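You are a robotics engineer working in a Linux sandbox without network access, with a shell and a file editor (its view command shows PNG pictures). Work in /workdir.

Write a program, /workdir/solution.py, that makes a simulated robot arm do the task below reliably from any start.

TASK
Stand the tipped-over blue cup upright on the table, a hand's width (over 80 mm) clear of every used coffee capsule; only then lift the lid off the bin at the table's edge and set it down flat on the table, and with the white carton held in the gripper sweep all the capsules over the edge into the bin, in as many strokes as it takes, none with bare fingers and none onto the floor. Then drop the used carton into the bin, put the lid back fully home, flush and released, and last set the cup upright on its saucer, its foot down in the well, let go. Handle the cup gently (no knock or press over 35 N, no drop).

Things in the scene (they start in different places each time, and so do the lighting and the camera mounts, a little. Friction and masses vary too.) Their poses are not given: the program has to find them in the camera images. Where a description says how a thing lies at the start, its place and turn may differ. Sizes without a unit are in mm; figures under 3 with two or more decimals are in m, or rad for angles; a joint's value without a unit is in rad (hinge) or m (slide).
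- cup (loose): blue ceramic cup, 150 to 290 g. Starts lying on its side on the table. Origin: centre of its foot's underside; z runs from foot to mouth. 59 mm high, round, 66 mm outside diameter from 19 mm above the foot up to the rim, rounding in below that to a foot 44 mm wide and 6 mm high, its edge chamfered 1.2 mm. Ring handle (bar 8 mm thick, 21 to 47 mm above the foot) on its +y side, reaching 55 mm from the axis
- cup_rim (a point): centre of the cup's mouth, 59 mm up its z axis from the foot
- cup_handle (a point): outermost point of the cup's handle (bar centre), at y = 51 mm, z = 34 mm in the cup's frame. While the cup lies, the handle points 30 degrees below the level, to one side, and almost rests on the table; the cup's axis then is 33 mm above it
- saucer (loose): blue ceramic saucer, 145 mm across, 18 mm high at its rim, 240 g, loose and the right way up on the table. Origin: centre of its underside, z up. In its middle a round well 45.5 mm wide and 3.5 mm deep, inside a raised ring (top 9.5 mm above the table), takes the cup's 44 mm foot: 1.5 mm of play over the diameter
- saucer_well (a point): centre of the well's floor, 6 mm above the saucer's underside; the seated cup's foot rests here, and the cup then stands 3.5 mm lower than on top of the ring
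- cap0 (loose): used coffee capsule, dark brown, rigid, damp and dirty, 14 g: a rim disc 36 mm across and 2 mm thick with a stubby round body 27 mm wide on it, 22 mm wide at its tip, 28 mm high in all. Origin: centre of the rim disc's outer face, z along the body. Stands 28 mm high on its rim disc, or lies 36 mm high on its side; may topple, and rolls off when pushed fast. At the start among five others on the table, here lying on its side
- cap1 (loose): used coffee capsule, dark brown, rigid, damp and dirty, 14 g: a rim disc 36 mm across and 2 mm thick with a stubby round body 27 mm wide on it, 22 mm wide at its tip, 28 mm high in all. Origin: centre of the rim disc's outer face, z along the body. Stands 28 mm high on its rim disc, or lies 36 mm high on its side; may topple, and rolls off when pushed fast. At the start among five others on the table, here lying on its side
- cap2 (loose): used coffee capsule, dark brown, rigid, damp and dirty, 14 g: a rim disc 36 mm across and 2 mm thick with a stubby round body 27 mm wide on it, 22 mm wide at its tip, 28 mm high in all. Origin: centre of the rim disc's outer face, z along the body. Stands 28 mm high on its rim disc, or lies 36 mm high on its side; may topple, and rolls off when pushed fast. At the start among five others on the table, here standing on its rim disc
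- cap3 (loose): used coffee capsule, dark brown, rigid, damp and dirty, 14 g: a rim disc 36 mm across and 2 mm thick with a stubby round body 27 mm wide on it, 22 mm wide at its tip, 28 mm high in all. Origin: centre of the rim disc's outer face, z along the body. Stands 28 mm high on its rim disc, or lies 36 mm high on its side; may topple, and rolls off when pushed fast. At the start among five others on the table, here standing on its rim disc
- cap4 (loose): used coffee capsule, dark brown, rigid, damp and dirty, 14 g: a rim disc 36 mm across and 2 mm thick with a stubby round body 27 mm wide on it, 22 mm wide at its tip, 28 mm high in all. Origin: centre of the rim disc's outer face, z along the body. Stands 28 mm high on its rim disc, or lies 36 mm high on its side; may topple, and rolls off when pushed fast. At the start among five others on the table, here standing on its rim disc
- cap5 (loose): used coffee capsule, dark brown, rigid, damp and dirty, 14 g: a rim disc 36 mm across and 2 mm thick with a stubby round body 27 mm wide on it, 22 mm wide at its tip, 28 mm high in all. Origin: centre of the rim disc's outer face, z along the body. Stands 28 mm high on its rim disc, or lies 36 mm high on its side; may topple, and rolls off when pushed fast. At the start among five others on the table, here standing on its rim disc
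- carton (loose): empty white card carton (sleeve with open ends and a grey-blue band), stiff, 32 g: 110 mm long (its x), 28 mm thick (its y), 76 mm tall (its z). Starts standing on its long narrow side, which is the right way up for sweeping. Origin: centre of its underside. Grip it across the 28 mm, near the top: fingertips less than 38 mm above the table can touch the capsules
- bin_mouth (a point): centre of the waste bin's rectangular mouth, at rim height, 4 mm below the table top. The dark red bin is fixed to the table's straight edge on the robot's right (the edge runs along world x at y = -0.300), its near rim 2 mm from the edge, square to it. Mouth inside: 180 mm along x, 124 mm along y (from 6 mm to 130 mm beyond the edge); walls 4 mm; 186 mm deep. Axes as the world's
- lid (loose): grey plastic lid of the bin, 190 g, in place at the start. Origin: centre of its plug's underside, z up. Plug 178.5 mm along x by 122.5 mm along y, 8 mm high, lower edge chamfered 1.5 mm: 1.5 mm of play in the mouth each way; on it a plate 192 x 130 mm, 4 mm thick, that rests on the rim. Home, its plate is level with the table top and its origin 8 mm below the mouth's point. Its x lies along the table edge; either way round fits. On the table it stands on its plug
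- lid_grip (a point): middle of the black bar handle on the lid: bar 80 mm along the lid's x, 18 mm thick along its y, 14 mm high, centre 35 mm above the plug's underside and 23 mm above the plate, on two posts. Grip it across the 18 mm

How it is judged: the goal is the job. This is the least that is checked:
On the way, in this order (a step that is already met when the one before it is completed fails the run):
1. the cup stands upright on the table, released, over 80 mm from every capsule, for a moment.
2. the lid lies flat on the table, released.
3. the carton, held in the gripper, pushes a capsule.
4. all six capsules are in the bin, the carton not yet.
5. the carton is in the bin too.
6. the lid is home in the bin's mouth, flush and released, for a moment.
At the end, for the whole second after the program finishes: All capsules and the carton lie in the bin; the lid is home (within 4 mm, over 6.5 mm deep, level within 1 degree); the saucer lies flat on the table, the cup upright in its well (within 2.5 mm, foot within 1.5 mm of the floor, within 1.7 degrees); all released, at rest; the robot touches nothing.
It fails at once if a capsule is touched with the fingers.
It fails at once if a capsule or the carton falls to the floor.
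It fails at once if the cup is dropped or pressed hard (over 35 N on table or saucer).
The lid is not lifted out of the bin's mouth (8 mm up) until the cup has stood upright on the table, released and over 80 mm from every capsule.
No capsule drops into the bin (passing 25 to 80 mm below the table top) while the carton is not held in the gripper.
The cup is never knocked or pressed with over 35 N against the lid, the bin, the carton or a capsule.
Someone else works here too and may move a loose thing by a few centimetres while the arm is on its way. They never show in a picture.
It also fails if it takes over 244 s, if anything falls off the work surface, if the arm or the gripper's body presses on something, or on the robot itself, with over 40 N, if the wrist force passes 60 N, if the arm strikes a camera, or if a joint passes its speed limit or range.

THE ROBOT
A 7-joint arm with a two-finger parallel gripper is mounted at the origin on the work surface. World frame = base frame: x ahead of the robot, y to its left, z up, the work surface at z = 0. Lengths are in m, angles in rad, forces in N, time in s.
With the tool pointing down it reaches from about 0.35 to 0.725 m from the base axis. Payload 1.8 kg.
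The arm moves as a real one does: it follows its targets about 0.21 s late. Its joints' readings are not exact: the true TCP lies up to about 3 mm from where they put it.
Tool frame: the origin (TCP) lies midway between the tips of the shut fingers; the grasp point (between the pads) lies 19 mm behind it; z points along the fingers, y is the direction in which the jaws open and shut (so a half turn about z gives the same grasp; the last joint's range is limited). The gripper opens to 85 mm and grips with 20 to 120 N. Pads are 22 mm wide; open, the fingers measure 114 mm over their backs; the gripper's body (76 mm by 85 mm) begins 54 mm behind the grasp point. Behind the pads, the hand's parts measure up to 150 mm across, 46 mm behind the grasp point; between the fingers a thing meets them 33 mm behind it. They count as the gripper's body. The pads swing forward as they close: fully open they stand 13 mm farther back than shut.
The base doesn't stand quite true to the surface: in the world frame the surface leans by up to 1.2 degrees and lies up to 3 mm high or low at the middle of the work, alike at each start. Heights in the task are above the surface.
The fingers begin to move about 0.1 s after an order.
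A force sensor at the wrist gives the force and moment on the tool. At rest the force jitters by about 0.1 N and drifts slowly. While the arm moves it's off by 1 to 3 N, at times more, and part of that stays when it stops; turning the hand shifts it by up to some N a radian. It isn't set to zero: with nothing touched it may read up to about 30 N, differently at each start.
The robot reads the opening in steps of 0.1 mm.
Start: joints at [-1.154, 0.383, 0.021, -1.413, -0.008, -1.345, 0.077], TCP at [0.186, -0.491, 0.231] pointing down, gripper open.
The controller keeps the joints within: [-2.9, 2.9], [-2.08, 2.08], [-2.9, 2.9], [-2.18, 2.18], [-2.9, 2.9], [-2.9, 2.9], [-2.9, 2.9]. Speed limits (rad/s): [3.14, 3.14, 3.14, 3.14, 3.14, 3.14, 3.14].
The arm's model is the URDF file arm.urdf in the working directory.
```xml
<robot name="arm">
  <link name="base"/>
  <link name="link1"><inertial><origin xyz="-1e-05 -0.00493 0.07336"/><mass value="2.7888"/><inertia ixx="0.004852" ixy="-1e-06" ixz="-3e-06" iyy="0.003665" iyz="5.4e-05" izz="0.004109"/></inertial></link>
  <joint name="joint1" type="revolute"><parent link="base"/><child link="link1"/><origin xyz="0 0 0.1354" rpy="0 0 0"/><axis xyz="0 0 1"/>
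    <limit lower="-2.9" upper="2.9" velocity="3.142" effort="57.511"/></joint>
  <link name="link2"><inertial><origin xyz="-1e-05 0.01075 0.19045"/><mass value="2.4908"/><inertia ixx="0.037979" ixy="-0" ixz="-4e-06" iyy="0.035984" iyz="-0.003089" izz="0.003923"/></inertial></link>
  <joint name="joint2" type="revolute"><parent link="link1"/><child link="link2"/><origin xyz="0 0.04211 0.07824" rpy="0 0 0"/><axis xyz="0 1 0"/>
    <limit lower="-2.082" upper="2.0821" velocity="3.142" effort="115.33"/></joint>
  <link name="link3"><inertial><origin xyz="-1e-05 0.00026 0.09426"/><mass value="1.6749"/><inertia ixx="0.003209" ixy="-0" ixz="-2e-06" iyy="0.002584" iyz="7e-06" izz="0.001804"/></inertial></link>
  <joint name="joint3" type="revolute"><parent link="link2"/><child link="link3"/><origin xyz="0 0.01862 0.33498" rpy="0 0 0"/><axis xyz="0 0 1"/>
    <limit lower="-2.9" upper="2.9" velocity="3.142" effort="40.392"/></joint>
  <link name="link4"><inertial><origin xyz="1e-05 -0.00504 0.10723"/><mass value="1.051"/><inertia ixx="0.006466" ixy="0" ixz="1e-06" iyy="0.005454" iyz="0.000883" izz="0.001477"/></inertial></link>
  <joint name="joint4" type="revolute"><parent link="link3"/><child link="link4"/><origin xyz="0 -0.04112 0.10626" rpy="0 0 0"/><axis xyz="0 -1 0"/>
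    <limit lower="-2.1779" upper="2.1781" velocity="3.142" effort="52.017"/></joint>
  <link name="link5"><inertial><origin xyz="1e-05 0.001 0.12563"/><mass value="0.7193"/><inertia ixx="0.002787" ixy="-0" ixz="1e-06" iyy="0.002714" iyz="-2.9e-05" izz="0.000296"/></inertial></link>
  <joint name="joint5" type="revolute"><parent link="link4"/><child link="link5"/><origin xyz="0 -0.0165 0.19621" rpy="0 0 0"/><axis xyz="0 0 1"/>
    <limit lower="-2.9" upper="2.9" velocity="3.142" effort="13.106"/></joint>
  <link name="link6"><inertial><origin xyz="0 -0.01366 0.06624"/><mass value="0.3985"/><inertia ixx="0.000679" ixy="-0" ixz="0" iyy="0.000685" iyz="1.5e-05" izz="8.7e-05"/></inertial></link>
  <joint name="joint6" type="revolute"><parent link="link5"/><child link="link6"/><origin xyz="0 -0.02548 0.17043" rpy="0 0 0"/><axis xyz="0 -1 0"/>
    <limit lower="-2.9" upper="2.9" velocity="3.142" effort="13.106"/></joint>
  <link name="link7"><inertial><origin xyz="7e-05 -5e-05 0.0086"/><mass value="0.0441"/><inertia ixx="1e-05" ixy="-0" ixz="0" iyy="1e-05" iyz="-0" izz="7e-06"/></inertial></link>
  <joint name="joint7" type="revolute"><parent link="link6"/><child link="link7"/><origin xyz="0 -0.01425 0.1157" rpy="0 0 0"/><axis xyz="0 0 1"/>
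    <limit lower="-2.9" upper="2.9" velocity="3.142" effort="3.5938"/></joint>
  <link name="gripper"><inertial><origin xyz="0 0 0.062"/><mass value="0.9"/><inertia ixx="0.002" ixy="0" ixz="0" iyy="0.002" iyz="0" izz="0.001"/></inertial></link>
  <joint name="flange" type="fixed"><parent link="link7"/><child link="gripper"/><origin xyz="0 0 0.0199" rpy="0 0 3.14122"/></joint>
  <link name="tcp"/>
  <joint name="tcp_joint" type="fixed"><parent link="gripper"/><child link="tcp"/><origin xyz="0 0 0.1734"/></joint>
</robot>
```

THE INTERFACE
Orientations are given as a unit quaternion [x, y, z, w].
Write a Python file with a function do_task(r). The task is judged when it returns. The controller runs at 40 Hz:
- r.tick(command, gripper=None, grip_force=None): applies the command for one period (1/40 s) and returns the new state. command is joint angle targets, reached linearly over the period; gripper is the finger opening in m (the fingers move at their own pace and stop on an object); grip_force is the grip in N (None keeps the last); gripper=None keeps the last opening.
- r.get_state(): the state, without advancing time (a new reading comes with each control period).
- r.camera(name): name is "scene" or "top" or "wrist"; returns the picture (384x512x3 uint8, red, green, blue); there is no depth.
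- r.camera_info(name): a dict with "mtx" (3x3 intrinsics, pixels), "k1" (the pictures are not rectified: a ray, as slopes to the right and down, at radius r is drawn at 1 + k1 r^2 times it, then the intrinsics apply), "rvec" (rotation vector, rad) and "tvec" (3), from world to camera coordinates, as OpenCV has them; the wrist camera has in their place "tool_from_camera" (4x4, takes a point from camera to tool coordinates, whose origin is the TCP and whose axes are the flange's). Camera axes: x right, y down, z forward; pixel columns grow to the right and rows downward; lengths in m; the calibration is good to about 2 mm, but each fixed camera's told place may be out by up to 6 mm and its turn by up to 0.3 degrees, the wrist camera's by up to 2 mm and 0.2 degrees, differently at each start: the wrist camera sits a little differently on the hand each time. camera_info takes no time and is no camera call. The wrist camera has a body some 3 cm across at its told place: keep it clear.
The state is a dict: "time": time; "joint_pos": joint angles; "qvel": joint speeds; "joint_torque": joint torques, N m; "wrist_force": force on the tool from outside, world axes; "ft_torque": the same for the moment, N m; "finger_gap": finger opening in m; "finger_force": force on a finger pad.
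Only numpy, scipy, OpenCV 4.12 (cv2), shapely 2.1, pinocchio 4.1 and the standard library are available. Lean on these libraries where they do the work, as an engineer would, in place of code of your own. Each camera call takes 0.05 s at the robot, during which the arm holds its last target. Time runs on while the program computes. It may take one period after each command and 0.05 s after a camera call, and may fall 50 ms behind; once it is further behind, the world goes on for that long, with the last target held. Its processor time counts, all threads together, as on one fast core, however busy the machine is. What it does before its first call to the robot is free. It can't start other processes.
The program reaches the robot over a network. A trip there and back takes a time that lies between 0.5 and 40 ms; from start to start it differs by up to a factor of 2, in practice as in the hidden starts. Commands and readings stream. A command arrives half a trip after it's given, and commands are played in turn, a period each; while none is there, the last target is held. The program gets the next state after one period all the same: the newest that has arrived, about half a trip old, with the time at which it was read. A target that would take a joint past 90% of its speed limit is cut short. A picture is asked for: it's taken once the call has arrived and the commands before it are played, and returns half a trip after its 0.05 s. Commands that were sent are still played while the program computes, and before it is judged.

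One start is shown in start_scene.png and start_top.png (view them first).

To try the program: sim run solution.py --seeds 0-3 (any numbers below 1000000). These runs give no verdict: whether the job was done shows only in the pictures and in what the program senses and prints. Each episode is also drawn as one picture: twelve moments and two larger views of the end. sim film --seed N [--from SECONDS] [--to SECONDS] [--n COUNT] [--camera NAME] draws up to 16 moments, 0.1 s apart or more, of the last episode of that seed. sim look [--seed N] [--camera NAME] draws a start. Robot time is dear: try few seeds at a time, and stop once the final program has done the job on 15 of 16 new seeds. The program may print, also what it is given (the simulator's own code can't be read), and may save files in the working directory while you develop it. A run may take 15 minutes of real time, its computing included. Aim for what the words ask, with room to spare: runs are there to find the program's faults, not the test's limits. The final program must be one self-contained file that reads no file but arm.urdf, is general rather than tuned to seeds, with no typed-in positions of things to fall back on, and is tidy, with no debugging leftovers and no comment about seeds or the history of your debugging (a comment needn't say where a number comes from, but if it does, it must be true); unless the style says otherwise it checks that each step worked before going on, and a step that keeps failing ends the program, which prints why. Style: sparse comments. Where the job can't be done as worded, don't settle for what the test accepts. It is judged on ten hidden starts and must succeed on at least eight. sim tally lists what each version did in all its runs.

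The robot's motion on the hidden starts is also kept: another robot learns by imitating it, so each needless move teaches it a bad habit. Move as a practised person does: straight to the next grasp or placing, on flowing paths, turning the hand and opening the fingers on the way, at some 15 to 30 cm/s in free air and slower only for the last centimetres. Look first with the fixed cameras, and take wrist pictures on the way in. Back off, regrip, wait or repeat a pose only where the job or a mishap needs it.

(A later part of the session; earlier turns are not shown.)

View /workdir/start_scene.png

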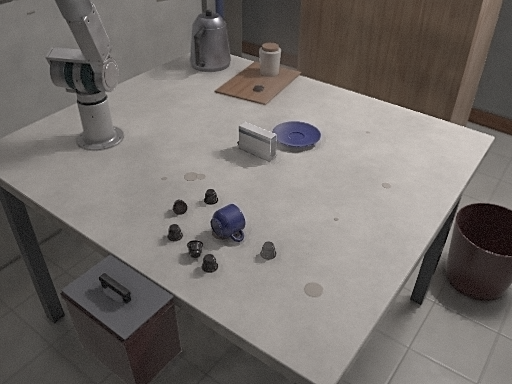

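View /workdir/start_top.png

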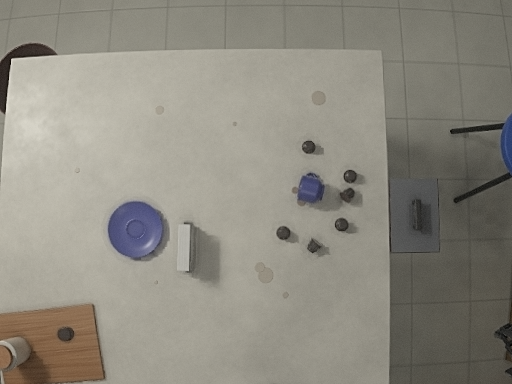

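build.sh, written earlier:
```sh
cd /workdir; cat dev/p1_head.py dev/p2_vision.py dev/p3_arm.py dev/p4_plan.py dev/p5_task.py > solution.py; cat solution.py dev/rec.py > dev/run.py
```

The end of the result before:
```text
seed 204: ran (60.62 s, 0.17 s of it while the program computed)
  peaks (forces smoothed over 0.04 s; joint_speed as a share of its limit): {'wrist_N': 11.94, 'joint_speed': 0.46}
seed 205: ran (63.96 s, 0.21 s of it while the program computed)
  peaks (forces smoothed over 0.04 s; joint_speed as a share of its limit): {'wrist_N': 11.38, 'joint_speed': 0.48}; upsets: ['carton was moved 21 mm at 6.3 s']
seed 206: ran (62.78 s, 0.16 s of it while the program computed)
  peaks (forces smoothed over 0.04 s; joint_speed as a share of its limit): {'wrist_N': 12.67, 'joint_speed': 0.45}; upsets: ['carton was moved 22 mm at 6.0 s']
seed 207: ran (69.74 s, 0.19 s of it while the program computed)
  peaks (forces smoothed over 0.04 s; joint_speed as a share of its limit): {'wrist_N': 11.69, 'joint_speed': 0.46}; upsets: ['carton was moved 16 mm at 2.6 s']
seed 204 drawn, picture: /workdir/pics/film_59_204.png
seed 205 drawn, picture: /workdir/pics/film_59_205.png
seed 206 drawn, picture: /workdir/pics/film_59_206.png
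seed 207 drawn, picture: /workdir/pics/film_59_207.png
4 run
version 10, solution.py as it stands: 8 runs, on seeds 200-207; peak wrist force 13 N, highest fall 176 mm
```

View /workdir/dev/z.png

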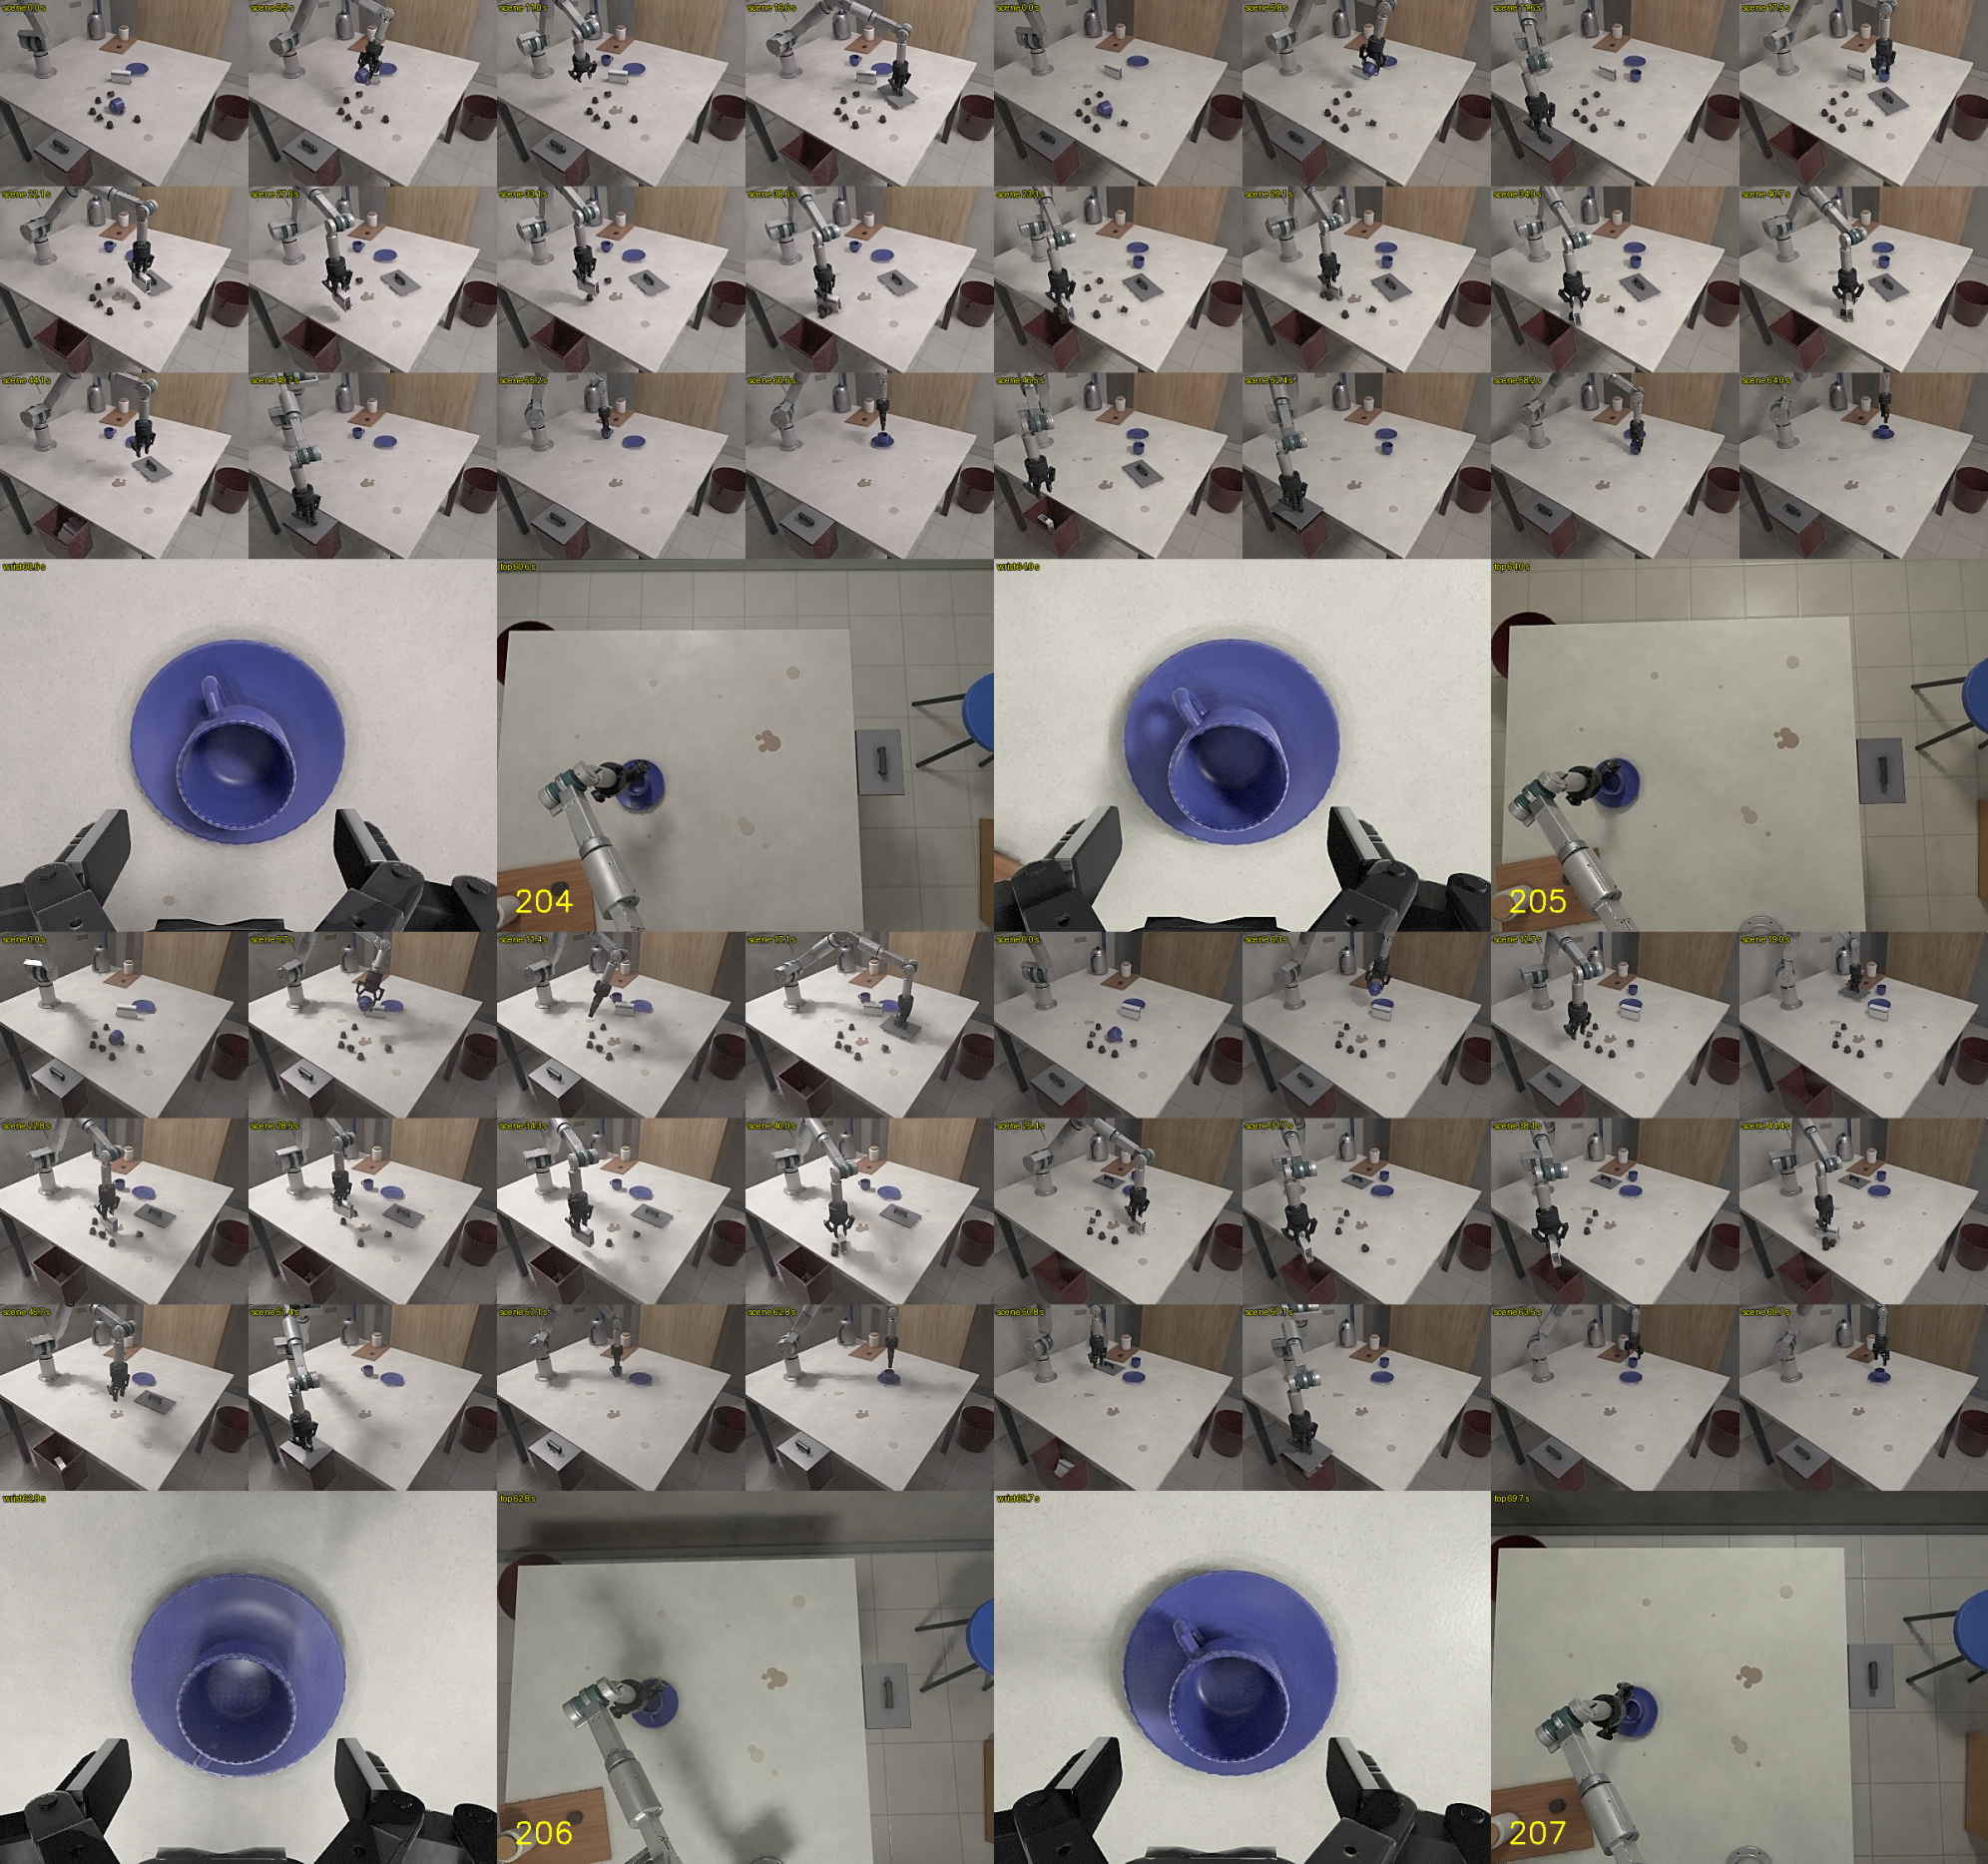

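```bash
cd /workdir; sim run solution.py --seeds 208-211; sim tally | tail -1; python3 dev/ends.py 208 209 210 211
```

View /workdir/dev/z.png

```text
seed 208: ran (64.85 s, 0.23 s of it while the program computed)
  peaks (forces smoothed over 0.04 s; joint_speed as a share of its limit): {'wrist_N': 10.48, 'joint_speed': 0.44}
seed 209: ran (59.09 s, 0.13 s of it while the program computed)
  peaks (forces smoothed over 0.04 s; joint_speed as a share of its limit): {'wrist_N': 11.84, 'joint_speed': 0.47}
seed 210: stopped at 12.90 s: the arm or the gripper's body pressed on something with over 40 N (arm forearm on table_c0) (12.9 s, 0.09 s of it while the program computed)
  peaks (forces smoothed over 0.04 s; joint_speed as a share of its limit): {'wrist_N': 10.53, 'joint_speed': 0.65}; upsets: ['carton was moved 23 mm at 2.6 s']
seed 211: ran (66.37 s, 0.24 s of it while the program computed)
  peaks (forces smoothed over 0.04 s; joint_speed as a share of its limit): {'wrist_N': 12.29, 'joint_speed': 0.5}; upsets: ['carton was moved 22 mm at 2.9 s']
seed 208 drawn, picture: /workdir/pics/film_63_208.png
seed 209 drawn, picture: /workdir/pics/film_63_209.png
seed 210 drawn, picture: /workdir/pics/film_63_210.png
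seed 211 drawn, picture: /workdir/pics/film_63_211.png
4 run
version 10, solution.py as it stands: 12 runs, on seeds 200-211; peak wrist force 13 N, highest fall 176 mm
```

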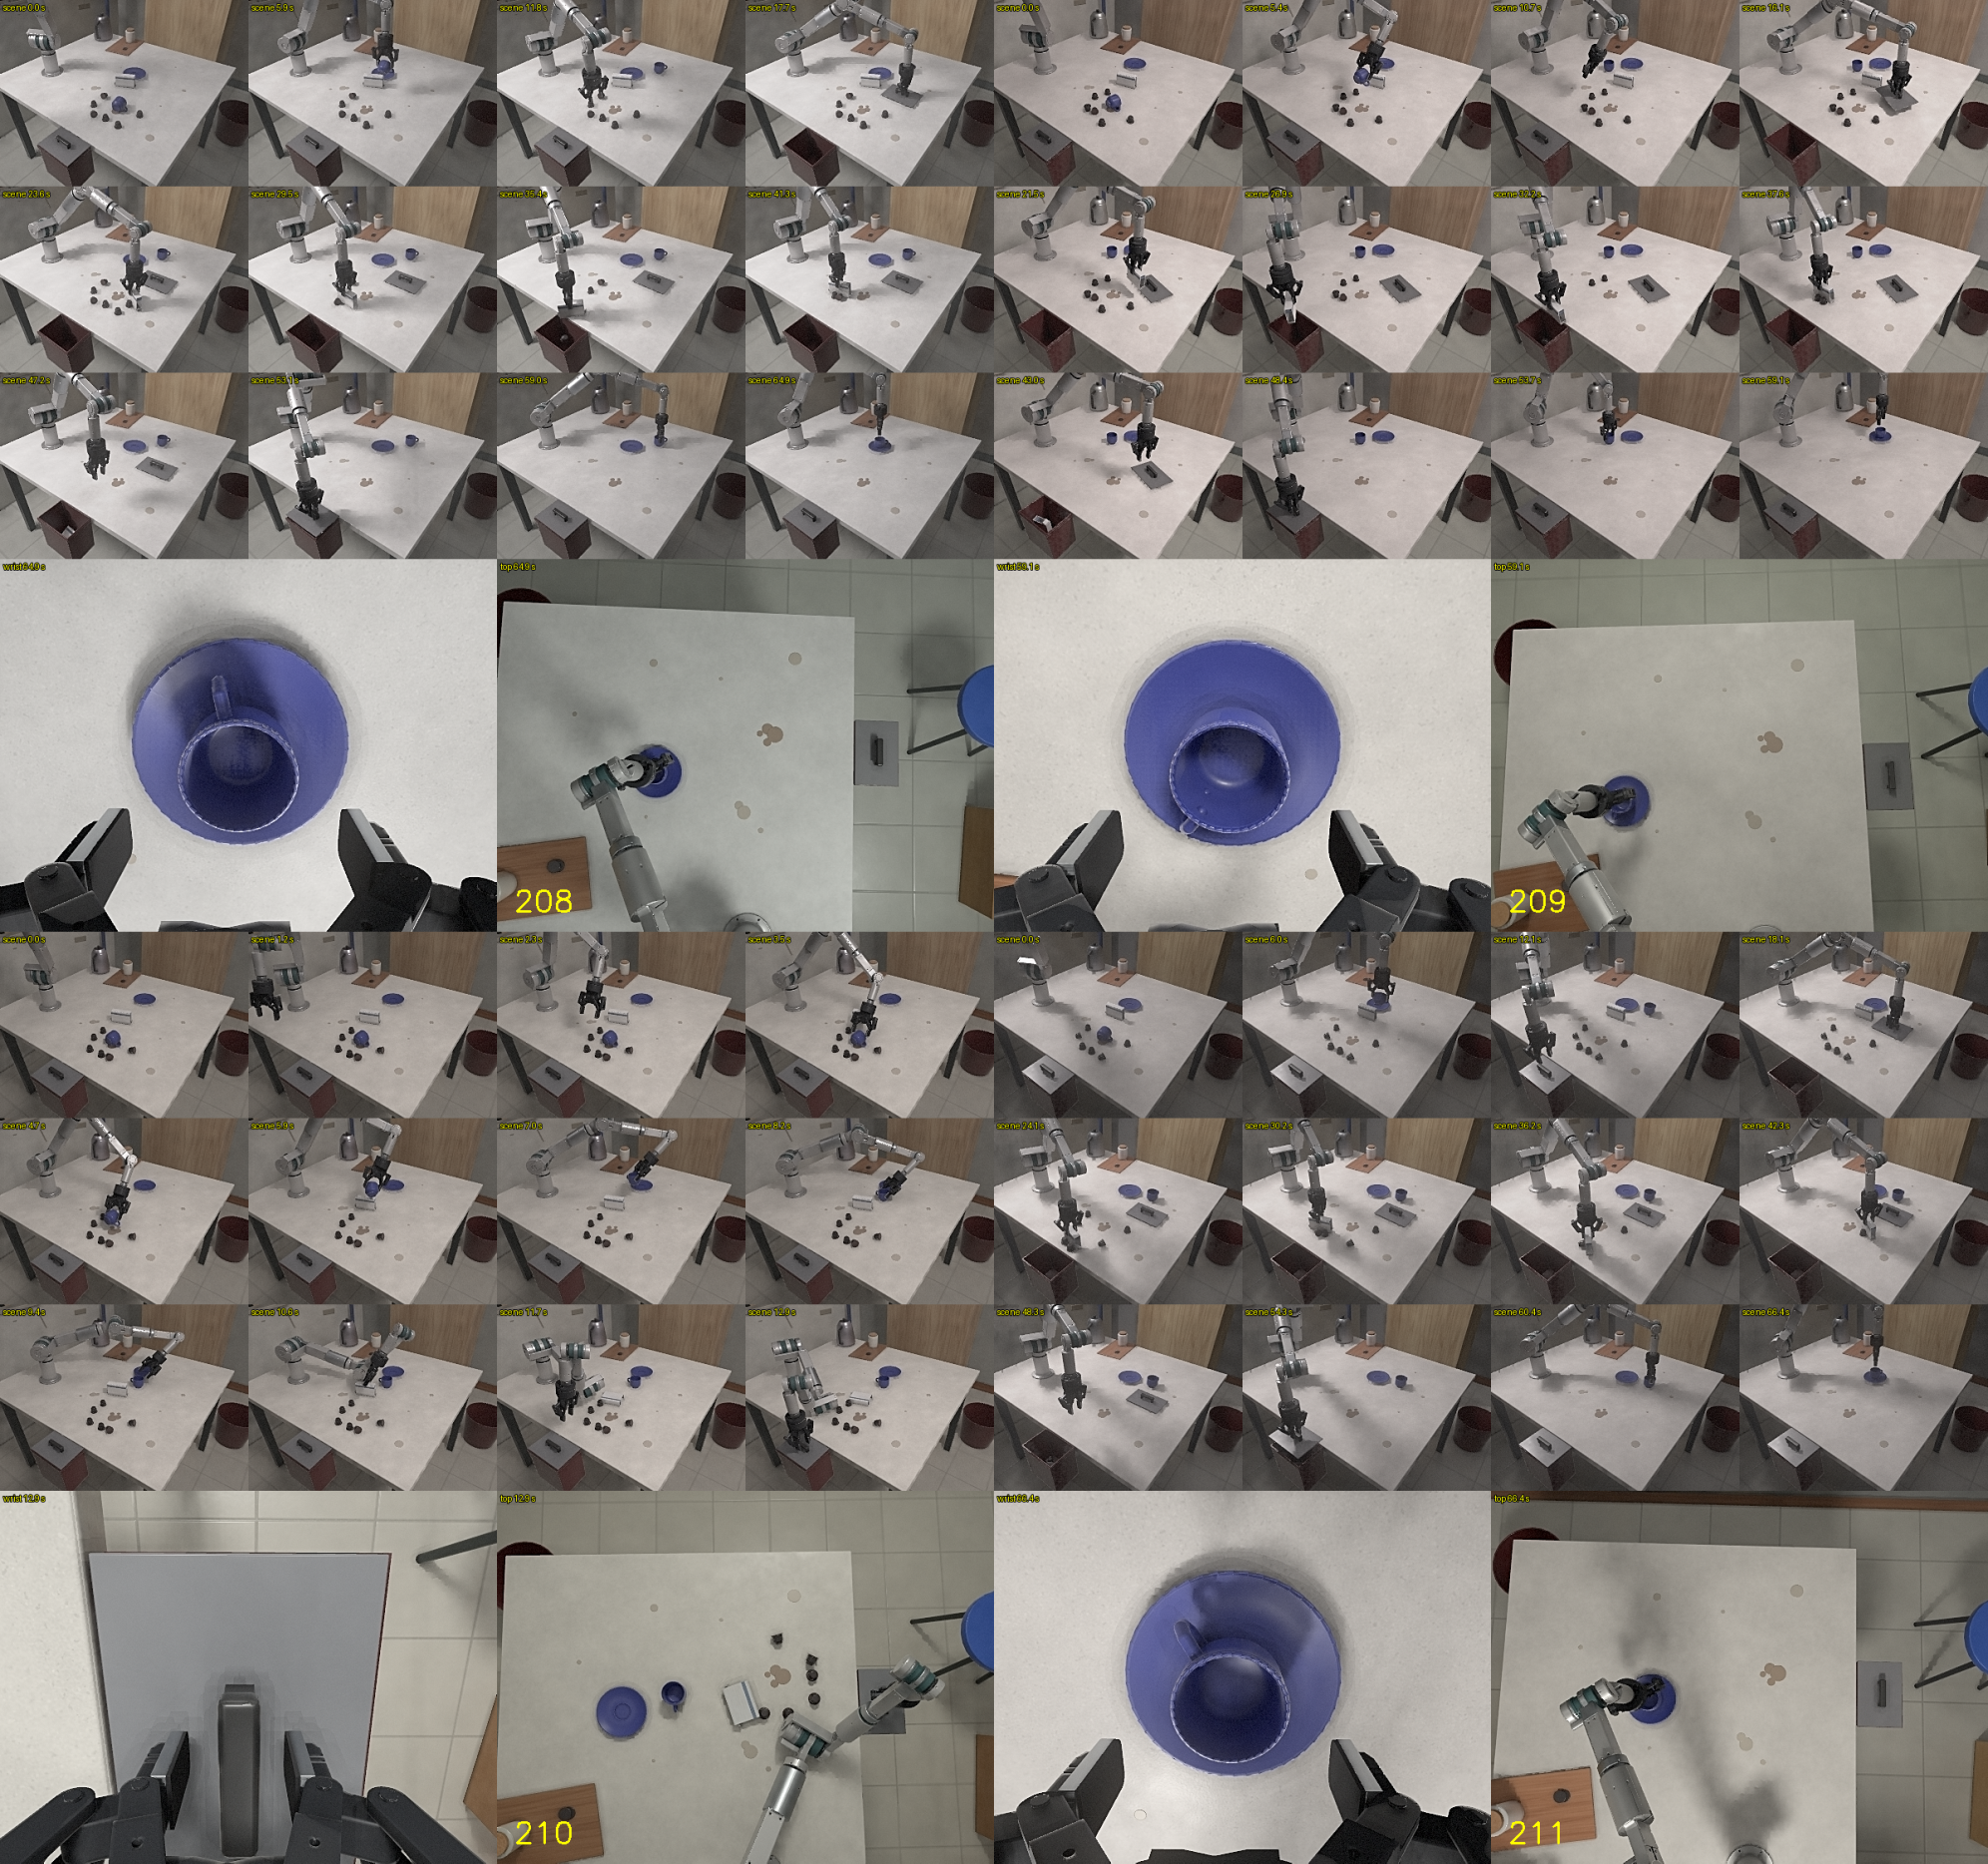

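```bash
cd /workdir; cp solution.py dev/v10.py; cat > dev/dry.py <<'E'
"""Kinematic dry run of the whole job with perfect sensing, on shuffled layouts."""
import pickle,sys,os,copy,collections
src=open("dev/offline.py").read().split("for k in")[0].replace("solution.py",sys.argv[1]);exec(src)
np.set_printoptions(precision=2)
jobs=[Job(Fake(pickle.load(open(f"data/start{k}.pkl","rb")))) for k in range(30)]
d0=pickle.load(open("data/start0.pkl","rb"))
class V:
    def __init__(s,t):s.tool=t
    def cover(s,*a):pass
def step(s):
    s.advance();q=s.SMOOTHING@np.array(s.recent);s.state=dict(s.state,joint_pos=s.hist[-8] if len(s.hist)>8 else q);s.hist.append(q);s.tag.append(TAG[0])
def td(s,lead,goal,m,f):
    s.plan(*lead,Way(raised(goal,m+.012),APPROACH),Way(goal,.04));s.arrive();return 0.
Arm.step=step;Arm.touch_down=td;Arm.look=lambda s,n,**k:V(s.pose);Arm.holds=lambda *a:True
Arm.finish_grip=lambda s,w:[s.step() for _ in range(12)];Arm.finish_release=Arm.finish_grip
track_lid=track_carton=track_saucer=track_lying_cup=track_standing_cup=lambda v,g:g.copy()
measure_in_hand=lambda v,t,*a:inv(v.tool)@t
fit_outline=lambda *a,**k:(None,0)
def uc(s,top,e):s.capsules=e
Job.update_capsules=uc;TAG=[0]
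def jig(p,r,a,rng):return shift(*p[:3,3]+np.r_[rng.uniform(-r,r,2),0])@turn(z=rng.uniform(-a,a))@shift(*-p[:3,3])@p
rows=[]
for n in range(int(sys.argv[2]),int(sys.argv[3])):
    rng=np.random.default_rng(n);j=copy.copy(jobs[n%30]);a=j.arm=Arm(Fake(d0));a.hist=[];a.tag=[]
    if n>=30:
        j.cup=jig(j.cup,.012,.15,rng);j.saucer=jig(jobs[rng.integers(30)].saucer,.02,0,rng);j.carton=jig(j.carton,.025,.2,rng)
        j.capsules=[c._replace(place=c.place+rng.uniform(-.012,.012,2)) for c in j.capsules]
        s,c=j.obstacles("saucer","carton")
        if s.shape.distance(c.shape)<.01:continue
    err=""
    try:
        for f in("stand_cup","open_bin","sweep","drop_carton","close_bin","seat_cup"):TAG[0]=f;getattr(j,f)()
    except Failure as e:err=f"{TAG[0]}: {e}"
    Q=np.array(a.hist);v=np.abs(np.diff(Q,axis=0)).max(1)*40/3.14
    r=[-Q[:,3].max(),-Q[:,5].max(),np.abs(Q[:,2]).max(),v.max(),np.abs(Q).max()];rows.append(r)
    if err or r[0]<.5 or r[1]<.5 or r[2]>.45 or r[3]>.7:print(n,np.array(r),"q4@",a.tag[Q[:,3].argmax()],"q6@",a.tag[Q[:,5].argmax()],"v@",a.tag[v.argmax()],err,flush=True)
print(len(rows),"min q4,q6",np.min(rows,0)[:2],"max q3,v,q",np.max(rows,0)[2:])
E
nproc; (for i in 0 1 2 3; do OMP_NUM_THREADS=1 OPENBLAS_NUM_THREADS=1 python3 dev/dry.py dev/v10.py $((i*45)) $((i*45+45)) > /tmp/d$i.txt 2>&1 & done; wait); cat /tmp/d?.txt
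```

```text
4
1 [0.39 0.81 0.21 0.43 2.45] q4@ open_bin q6@ stand_cup v@ stand_cup 
9 [0.48 0.76 0.2  0.44 2.42] q4@ sweep q6@ stand_cup v@ stand_cup 
18 [0.38 0.82 0.2  0.46 2.52] q4@ open_bin q6@ sweep v@ stand_cup 
27 [0.31 0.68 0.24 0.46 2.53] q4@ open_bin q6@ close_bin v@ stand_cup 
34 [0.18 0.84 0.22 0.48 2.5 ] q4@ open_bin q6@ sweep v@ sweep 
40 [0.16 0.78 0.15 0.67 2.57] q4@ open_bin q6@ sweep v@ open_bin 
44 min q4,q6 [0.16 0.68] max q3,v,q [0.25 0.67 2.63]
50 [-1.92  0.84  0.38  0.97  2.88] q4@ sweep q6@ stand_cup v@ sweep 
53 [0.18 0.86 0.24 0.48 2.53] q4@ open_bin q6@ sweep v@ stand_cup 
60 [0.45 0.79 0.21 0.53 2.62] q4@ open_bin q6@ sweep v@ stand_cup 
64 [0.4  0.86 0.22 0.45 2.46] q4@ open_bin q6@ sweep v@ stand_cup 
66 [0.48 0.82 0.23 0.44 2.49] q4@ open_bin q6@ sweep v@ stand_cup 
72 [0.32 0.81 0.19 0.51 2.63] q4@ open_bin q6@ sweep v@ stand_cup 
75 [0.25 0.69 0.25 0.48 2.55] q4@ open_bin q6@ close_bin v@ stand_cup 
77 [0.45 0.77 0.22 0.49 2.51] q4@ open_bin q6@ sweep v@ stand_cup 
80 [0.29 0.76 0.23 0.51 2.56] q4@ open_bin q6@ sweep v@ stand_cup 
85 [0.02 0.77 0.21 0.55 2.6 ] q4@ open_bin q6@ sweep v@ open_bin 
41 min q4,q6 [-1.92  0.68] max q3,v,q [0.38 0.97 2.88]
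90 [0.34 0.8  0.21 0.52 2.6 ] q4@ open_bin q6@ sweep v@ stand_cup 
99 [0.49 0.75 0.14 0.5  2.43] q4@ sweep q6@ seat_cup v@ stand_cup 
103 [0.49 0.68 0.21 0.58 2.49] q4@ sweep q6@ close_bin v@ sweep 
108 [0.41 0.83 0.2  0.46 2.53] q4@ open_bin q6@ sweep v@ stand_cup 
110 [0.14 0.76 1.48 2.29 2.57] q4@ open_bin q6@ sweep v@ open_bin 
113 [0.26 0.83 0.17 0.52 2.52] q4@ open_bin q6@ sweep v@ open_bin 
117 [0.19 0.7  0.19 0.58 2.51] q4@ open_bin q6@ close_bin v@ open_bin 
121 [0.12 0.74 0.47 0.85 2.6 ] q4@ open_bin q6@ stand_cup v@ open_bin 
125 [0.42 0.82 0.23 0.47 2.6 ] q4@ open_bin q6@ sweep v@ stand_cup 
132 [0.29 0.8  0.22 0.51 2.63] q4@ open_bin q6@ sweep v@ stand_cup 
38 min q4,q6 [0.12 0.66] max q3,v,q [1.48 2.29 2.63]
137 [0.5  0.78 0.2  0.48 2.5 ] q4@ open_bin q6@ sweep v@ stand_cup 
144 [0.38 0.79 0.22 0.43 2.43] q4@ open_bin q6@ stand_cup v@ stand_cup 
145 [0.44 0.76 0.21 0.52 2.59] q4@ open_bin q6@ sweep v@ stand_cup 
153 [0.2  0.84 0.22 0.47 2.63] q4@ open_bin q6@ sweep v@ stand_cup 
156 [0.44 0.83 0.22 0.45 2.52] q4@ open_bin q6@ sweep v@ stand_cup 
159 [0.57 0.69 0.18 0.76 2.4 ] q4@ sweep q6@ seat_cup v@ stand_cup 
162 [-0.11  0.83  0.38  0.81  2.63] q4@ open_bin q6@ sweep v@ open_bin 
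170 [0.26 0.76 0.23 0.53 2.58] q4@ open_bin q6@ sweep v@ stand_cup 
171 [0.3  0.8  0.18 0.61 2.55] q4@ open_bin q6@ sweep v@ sweep 
175 [0.13 0.76 0.21 0.52 2.57] q4@ open_bin q6@ sweep v@ stand_cup 
176 [0.46 0.79 0.23 0.48 2.53] q4@ open_bin q6@ sweep v@ stand_cup 
43 min q4,q6 [-0.11  0.69] max q3,v,q [0.38 0.81 2.64]
```

```bash
cd /workdir; python3 - <<'E'
import sys;sys.path.insert(0,"dev");from ed import *
sub("dev/p5_task.py",('''def held_carton(tool):''','''def back_off(grasp):
    """The ways out of a leaning grasp: back along the fingers, then up."""
    away = raised(grasp @ shift(z=-0.055), 0.025)
    return [Way(away, APPROACH, 0.025), Way(at_height(away, 0.15), FAST, 0.06)]


def held_carton(tool):'''),
('''                    route = [start, at_height(goal, 0.15), goal, at_height(lid_grasp(self.lid), 0.12)]
                    travel = arm.kinematics.travel(route, arm.q)
''','''                    route = [start, at_height(goal, 0.15), goal, back_off(goal)[-1].pose, over_lid]
                    travel = arm.kinematics.travel(route, arm.q)
'''),
('''        start = arm.target
        tool_in_cup''','''        start, over_lid = arm.target, at_height(lid_grasp(self.lid), 0.12)
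        tool_in_cup'''),
('''        away = raised(arm.target @ shift(z=-0.055), 0.025)
        lead = [Way(away, APPROACH, 0.025), Way(at_height(away, 0.15), FAST, 0.06)]
        spot = self.pick("lid", track_lid, lid_grasp, BAR_W, LID_OPENING, 50, 0.032, lead,
''','''        spot = self.pick("lid", track_lid, lid_grasp, BAR_W, LID_OPENING, 50, 0.032, back_off(arm.target),
'''))
sub("dev/p4_plan.py",("REACH[1] + 0.04 for p","REACH[1] + 0.015 for p"))
sub("dev/p3_arm.py",('''        self.recent.append(self.q)

''','''        if self.q[3] > -0.2:
            raise Failure("the path leads out of reach")
        self.recent.append(self.q)

'''))
E
sh dev/build.sh; (for i in 0 1 2 3; do OMP_NUM_THREADS=1 OPENBLAS_NUM_THREADS=1 python3 dev/dry.py solution.py $((i*90)) $((i*90+90)) > /tmp/d$i.txt 2>&1 & done; wait); cat /tmp/d?.txt
```

```text
39 [0.88 0.81 0.19 0.42 2.41] q4@ sweep q6@ stand_cup v@ stand_cup sweep: no safe stroke reaches the remaining capsules
69 [0.84 0.68 0.19 0.47 2.45] q4@ sweep q6@ stand_cup v@ stand_cup sweep: no safe stroke reaches the remaining capsules
85 min q4,q6 [0.57 0.68] max q3,v,q [0.25 0.62 2.63]
159 [0.69 0.69 0.17 0.74 2.4 ] q4@ sweep q6@ seat_cup v@ stand_cup 
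81 min q4,q6 [0.59 0.66] max q3,v,q [0.27 0.74 2.64]
189 [0.9  0.76 0.16 0.49 2.42] q4@ sweep q6@ stand_cup v@ stand_cup sweep: no safe stroke reaches the remaining capsules
241 [0.76 0.78 0.19 0.44 2.47] q4@ open_bin q6@ stand_cup v@ stand_cup sweep: no safe stroke reaches the remaining capsules
85 min q4,q6 [0.59 0.68] max q3,v,q [0.25 0.64 2.67]
86 min q4,q6 [0.58 0.64] max q3,v,q [0.27 0.59 2.66]
```

```bash
cd /workdir; cat > dev/dbg.py <<'E'
src=open("dev/offline.py").read().split("for k in")[0];exec(src)
a=Arm(Fake(pickle.load(open("data/start0.pkl","rb"))))
for z in(.113,.143):
  for b in(-.3,0,.3):
    q=a.kinematics.inverse(hand_down(.5,0,z,0),np.array([0,.6,0,-1.4,0,-1.1,0]),60);o=[]
    for r in np.arange(.6,.776,.005):
        q=a.kinematics.inverse(hand_down(r*np.cos(b),r*np.sin(b),z,-.6),q,30)
        if r>.724:o.append(f"{r:.3f}:{-q[3]:.2f}")
    print(z,b,*o)
print(sorted(round(max(np.linalg.norm(c.place) for c in Job(Fake(pickle.load(open(f"data/start{k}.pkl","rb")))).capsules)*1e3) for k in range(30)))
E
python3 dev/dbg.py
```

```text
0.113 -0.3 0.725:0.72 0.730:0.68 0.735:0.64 0.740:0.61 0.745:0.56 0.750:0.52 0.755:0.47 0.760:0.42 0.765:0.35 0.770:0.28 0.775:0.17
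0.113 0 0.725:0.72 0.730:0.69 0.735:0.65 0.740:0.61 0.745:0.57 0.750:0.53 0.755:0.48 0.760:0.42 0.765:0.36 0.770:0.29 0.775:0.19
0.113 0.3 0.725:0.73 0.730:0.69 0.735:0.66 0.740:0.62 0.745:0.58 0.750:0.53 0.755:0.49 0.760:0.44 0.765:0.38 0.770:0.30 0.775:0.21
0.143 -0.3 0.725:0.65 0.730:0.61 0.735:0.57 0.740:0.53 0.745:0.48 0.750:0.43 0.755:0.37 0.760:0.29 0.765:0.20 0.770:0.09 0.775:0.21
0.143 0 0.725:0.66 0.730:0.62 0.735:0.58 0.740:0.53 0.745:0.49 0.750:0.44 0.755:0.38 0.760:0.31 0.765:0.22 0.770:0.02 0.775:0.20
0.143 0.3 0.725:0.66 0.730:0.63 0.735:0.59 0.740:0.54 0.745:0.50 0.750:0.45 0.755:0.39 0.760:0.32 0.765:0.24 0.770:0.09 0.775:0.18
[643, 655, 657, 661, 662, 663, 666, 671, 671, 672, 673, 679, 682, 683, 684, 686, 690, 691, 692, 696, 696, 698, 701, 701, 703, 707, 713, 714, 714, 723]
```

```bash
cd /workdir; python3 - <<'E'
import sys;sys.path.insert(0,"dev");from ed import *
sub("dev/p4_plan.py",('''            if rating:
                options.append((*rating, heading, lane, face, moved))
''','''            stretch = np.hypot(lane, face - CARTON_W / 2) - REACH[1]
            if rating and stretch < 0.043:
                options.append((rating[0] - 10 * max(stretch - 0.02, 0), rating[1], heading, lane, face, moved))
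'''),('''        if (all(REACH[0] - 0.01 < np.linalg.norm(p) < REACH[1] + 0.015 for p in (start, end))
''','''        if (min(np.linalg.norm(start), np.linalg.norm(end)) > REACH[0] - 0.01
'''))
E
sed -i 's/r\[0\]<.5 /r[0]<.45 /' dev/dry.py
sh dev/build.sh; awk 'length>120' solution.py; (for i in 0 1 2 3; do OMP_NUM_THREADS=1 OPENBLAS_NUM_THREADS=1 python3 dev/dry.py solution.py $((i*150)) $((i*150+150)) > /tmp/d$i.txt 2>&1 & done; wait); cat /tmp/d?.txt
```

```text
137 min q4,q6 [0.49 0.66] max q3,v,q [0.27 0.62 2.63]
159 [0.69 0.69 0.17 0.74 2.4 ] q4@ sweep q6@ seat_cup v@ stand_cup 
144 min q4,q6 [0.48 0.68] max q3,v,q [0.27 0.74 2.67]
138 min q4,q6 [0.56 0.64] max q3,v,q [0.27 0.61 2.67]
141 min q4,q6 [0.54 0.69] max q3,v,q [0.27 0.63 2.64]
```

```bash
cd /workdir; python3 - <<'E'
s=open("dev/dry.py").read()
s=s.replace("s.tag.append(TAG[0])","s.tag.append(TAG[0]);len(s.hist)%3 or check(s)")
s=s.replace("rows=[]","""rows=[];HELD=[None,None];W={};ALL=collections.defaultdict(list)
pk=Job.pick
def pick(s,name,*a,**k):
    HELD[:]=None,None;GOAL[0]=name;x=pk(s,name,*a,**k);HELD[:]=name,inv(s.arm.target)@getattr(s,name);return x
Job.pick=pick;GOAL=[None];sr=Arm.start_release
def rel(s,o):HELD[:]=None,None;sr(s,o)
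Arm.start_release=rel
PTS=dict(cup=np.vstack([CUP_BODY[::6],CUP_HANDLE]),lid=block(PLATE_L,PLATE_W,0),carton=CARTON_BODY)
def check(a):
    p=a.pose;t=TAG[0];names=["cup","saucer","carton","lid","clutter","capsules"]
    if t in("drop_carton","close_bin","seat_cup"):names.remove("carton")
    if not j.capsules:names.remove("capsules")
    if j.lid[1,3]<-.3:names.remove("lid")
    if GOAL[0] in names:names.remove(GOAL[0])
    if t=="seat_cup":names.remove("saucer")
    half=(.085 if not HELD[0] and a.opening>.08 or GOAL[0]=="cup" else .052)/2
    H=HAND.copy();H[:4,1]-=np.sign(H[:4,1])*(.0425-half);c=apply(p,H[:,:3]);pts=shapely.points(c[:,:2])
    for n in names:
        for o in j.obstacles(n):
            if n=="cup" and j.cup[2,2]>.5:o=o._replace(height=CUP_H)
            if not(n=="cup" and t=="open_bin" and HELD[0] is None and distance(p,j.cup)<.1):
                d=np.min(np.hypot(shapely.distance(pts,o.shape),np.maximum(c[:,2]-o.height,0))-H[:,3]);k=(t,"hand",n);W[k]=min(W.get(k,1),d)
            if HELD[0] and not(HELD[0]=="carton" and n=="capsules"):
                P=apply(p@HELD[1],PTS[HELD[0]]);d=np.hypot(shapely.multipoints(P[:,:2]).convex_hull.distance(o.shape),max(0,P[:,2].min()-o.height));k=(t,HELD[0],n);W[k]=min(W.get(k,1),d)
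    W["link"]=min(W.get("link",1),min(x[:,2].min() for x in a.kinematics.link_corners(np.array(a.state["joint_pos"]))))
""")
s=s.replace('    err=""','    err="";W.clear();HELD[:]=None,None')
s=s.replace("    if err or r[0]","    for k in W:ALL[k].append((round(W[k]*1e3),n))\n    if err or r[0]")
s+="pickle.dump(dict(ALL),open(f'/tmp/c{sys.argv[2]}.pkl','wb'))\n"
open("dev/dry2.py","w").write(s)
E
rm -f /tmp/c*.pkl; (for i in 0 1 2 3; do OMP_NUM_THREADS=1 OPENBLAS_NUM_THREADS=1 python3 dev/dry2.py solution.py $((i*40)) $((i*40+40)) > /tmp/d$i.txt 2>&1 & done; wait); cat /tmp/d?.txt; python3 - <<'E'
import pickle,glob,collections
A=collections.defaultdict(list)
for f in glob.glob("/tmp/c*.pkl"):
    for k,v in pickle.load(open(f,"rb")).items():A[k]+=v
for k,v in sorted(A.items(),key=lambda kv:min(kv[1])):print(k,sorted(v)[:7])
E
```

```text
39 min q4,q6 [0.57 0.68] max q3,v,q [0.25 0.62 2.63]
36 min q4,q6 [0.59 0.68] max q3,v,q [0.22 0.59 2.63]
35 min q4,q6 [0.49 0.68] max q3,v,q [0.22 0.59 2.62]
159 [0.69 0.69 0.17 0.74 2.4 ] q4@ sweep q6@ seat_cup v@ stand_cup 
36 min q4,q6 [0.55 0.66] max q3,v,q [0.27 0.74 2.63]
('sweep', 'hand', 'lid') [(-20, 0), (-20, 1), (-20, 2), (-20, 3), (-20, 4), (-20, 5), (-20, 6)]
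('stand_cup', 'hand', 'capsules') [(-4, 66), (3, 108), (4, 33), (4, 98), (4, 132), (5, 92), (6, 61)]
('stand_cup', 'hand', 'carton') [(-3, 112), (7, 22), (8, 142), (9, 52), (22, 82), (25, 105), (26, 151)]
('stand_cup', 'cup', 'capsules') [(3, 44), (13, 66), (20, 108), (21, 92), (22, 98), (22, 104), (22, 152)]
('sweep', 'carton', 'saucer') [(12, 33), (13, 43), (17, 39), (19, 75), (20, 139), (26, 54), (27, 44)]
('sweep', 'carton', 'lid') [(17, 42), (17, 69), (17, 149), (18, 39), (18, 154), (20, 109), (21, 121)]
('seat_cup', 'hand', 'clutter') [(17, 96), (19, 117), (35, 28), (35, 104), (41, 61), (43, 156), (53, 68)]
('sweep', 'hand', 'capsules') [(22, 0), (22, 1), (22, 2), (22, 3), (22, 4), (22, 5), (22, 6)]
('open_bin', 'lid', 'carton') [(24, 13), (28, 85), (28, 145), (30, 6), (30, 135), (31, 22), (31, 28)]
('sweep', 'carton', 'cup') [(32, 19), (32, 103), (32, 109), (32, 139), (37, 120), (50, 30), (51, 87)]
('open_bin', 'lid', 'saucer') [(33, 22), (33, 61), (34, 129), (36, 8), (36, 103), (36, 117), (37, 6)]
('close_bin', 'lid', 'saucer') [(33, 22), (33, 61), (34, 129), (36, 8), (36, 103), (36, 117), (37, 6)]
('open_bin', 'hand', 'carton') [(34, 22), (35, 56), (36, 65), (36, 87), (37, 26), (37, 52), (37, 147)]
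('open_bin', 'lid', 'capsules') [(34, 60), (34, 90), (34, 107), (35, 0), (35, 2), (35, 3), (35, 5)]
('sweep', 'hand', 'cup') [(34, 84), (44, 24), (46, 121), (47, 85), (49, 99), (58, 53), (60, 124)]
('stand_cup', 'cup', 'saucer') [(34, 137), (41, 30), (41, 127), (43, 25), (44, 113), (45, 12), (45, 17)]
('stand_cup', 'hand', 'saucer') [(36, 11), (36, 28), (36, 54), (36, 59), (36, 82), (36, 100), (36, 128)]
('open_bin', 'hand', 'saucer') [(36, 11), (36, 28), (36, 54), (36, 59), (36, 82), (36, 100), (36, 128)]
('sweep', 'hand', 'saucer') [(36, 39), (36, 43), (38, 146), (39, 9), (41, 14), (42, 44), (44, 41)]
('open_bin', 'hand', 'capsules') [(36, 159), (38, 147), (42, 19), (42, 109), (43, 87), (50, 148), (55, 76)]
('open_bin', 'hand', 'cup') [(37, 15), (38, 2), (38, 6), (38, 7), (38, 10), (38, 11), (38, 12)]
('open_bin', 'lid', 'cup') [(43, 29), (44, 18), (44, 70), (44, 108), (45, 56), (45, 78), (45, 80)]
('close_bin', 'lid', 'cup') [(43, 29), (44, 18), (44, 70), (44, 108), (45, 56), (45, 78), (45, 80)]
('stand_cup', 'cup', 'clutter') [(45, 104), (49, 96), (66, 117), (67, 98), (67, 156), (71, 68), (72, 28)]
('seat_cup', 'cup', 'clutter') [(45, 104), (49, 96), (66, 117), (67, 98), (67, 156), (71, 68), (72, 28)]
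('stand_cup', 'cup', 'carton') [(46, 3), (46, 5), (46, 33), (46, 83), (46, 111), (46, 112), (46, 126)]
('stand_cup', 'hand', 'clutter') [(48, 96), (61, 104), (69, 71), (69, 144), (70, 156), (74, 98), (77, 117)]
('open_bin', 'hand', 'clutter') [(48, 96), (50, 144), (61, 104), (67, 112), (69, 71), (70, 33), (71, 156)]
('close_bin', 'hand', 'saucer') [(54, 61), (55, 103), (69, 27), (103, 148), (104, 117), (105, 75), (108, 109)]
('close_bin', 'hand', 'cup') [(58, 53), (60, 124), (61, 4), (61, 20), (61, 64), (61, 141), (62, 114)]
link [(68, 82), (73, 22), (74, 61), (75, 52), (77, 105), (77, 142), (84, 88)]
('open_bin', 'lid', 'clutter') [(83, 19), (96, 103), (100, 134), (106, 59), (114, 27), (114, 75), (123, 148)]
('close_bin', 'lid', 'clutter') [(83, 19), (96, 103), (100, 134), (107, 59), (114, 27), (114, 75), (123, 148)]
('sweep', 'hand', 'clutter') [(130, 19), (134, 59), (139, 134), (142, 75), (159, 103), (160, 28), (161, 148)]
('close_bin', 'hand', 'clutter') [(130, 19), (134, 59), (139, 134), (142, 75), (159, 103), (160, 28), (161, 148)]
('drop_carton', 'carton', 'cup') [(150, 159), (164, 44), (411, 120), (426, 16), (428, 76), (440, 87), (444, 30)]
('drop_carton', 'hand', 'cup') [(182, 159), (185, 44), (404, 120), (411, 16), (413, 76), (429, 30), (431, 139)]
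('sweep', 'carton', 'clutter') [(248, 16), (270, 76), (277, 44), (282, 101), (284, 104), (286, 14), (288, 119)]
('drop_carton', 'carton', 'lid') [(284, 120), (293, 90), (296, 60), (301, 30), (305, 0), (311, 110), (314, 50)]
('drop_carton', 'hand', 'lid') [(303, 120), (307, 90), (310, 60), (315, 30), (315, 47), (315, 107), (317, 17)]
('drop_carton', 'hand', 'saucer') [(487, 111), (495, 90), (499, 79), (504, 10), (512, 9), (512, 51), (517, 112)]
('drop_carton', 'carton', 'saucer') [(508, 111), (510, 31), (518, 90), (519, 10), (519, 79), (519, 151), (521, 72)]
('drop_carton', 'hand', 'clutter') [(768, 48), (768, 147), (771, 153), (773, 33), (774, 12), (776, 148), (777, 88)]
('drop_carton', 'carton', 'clutter') [(782, 131), (784, 11), (786, 87), (789, 117), (790, 113), (791, 57), (791, 71)]
```

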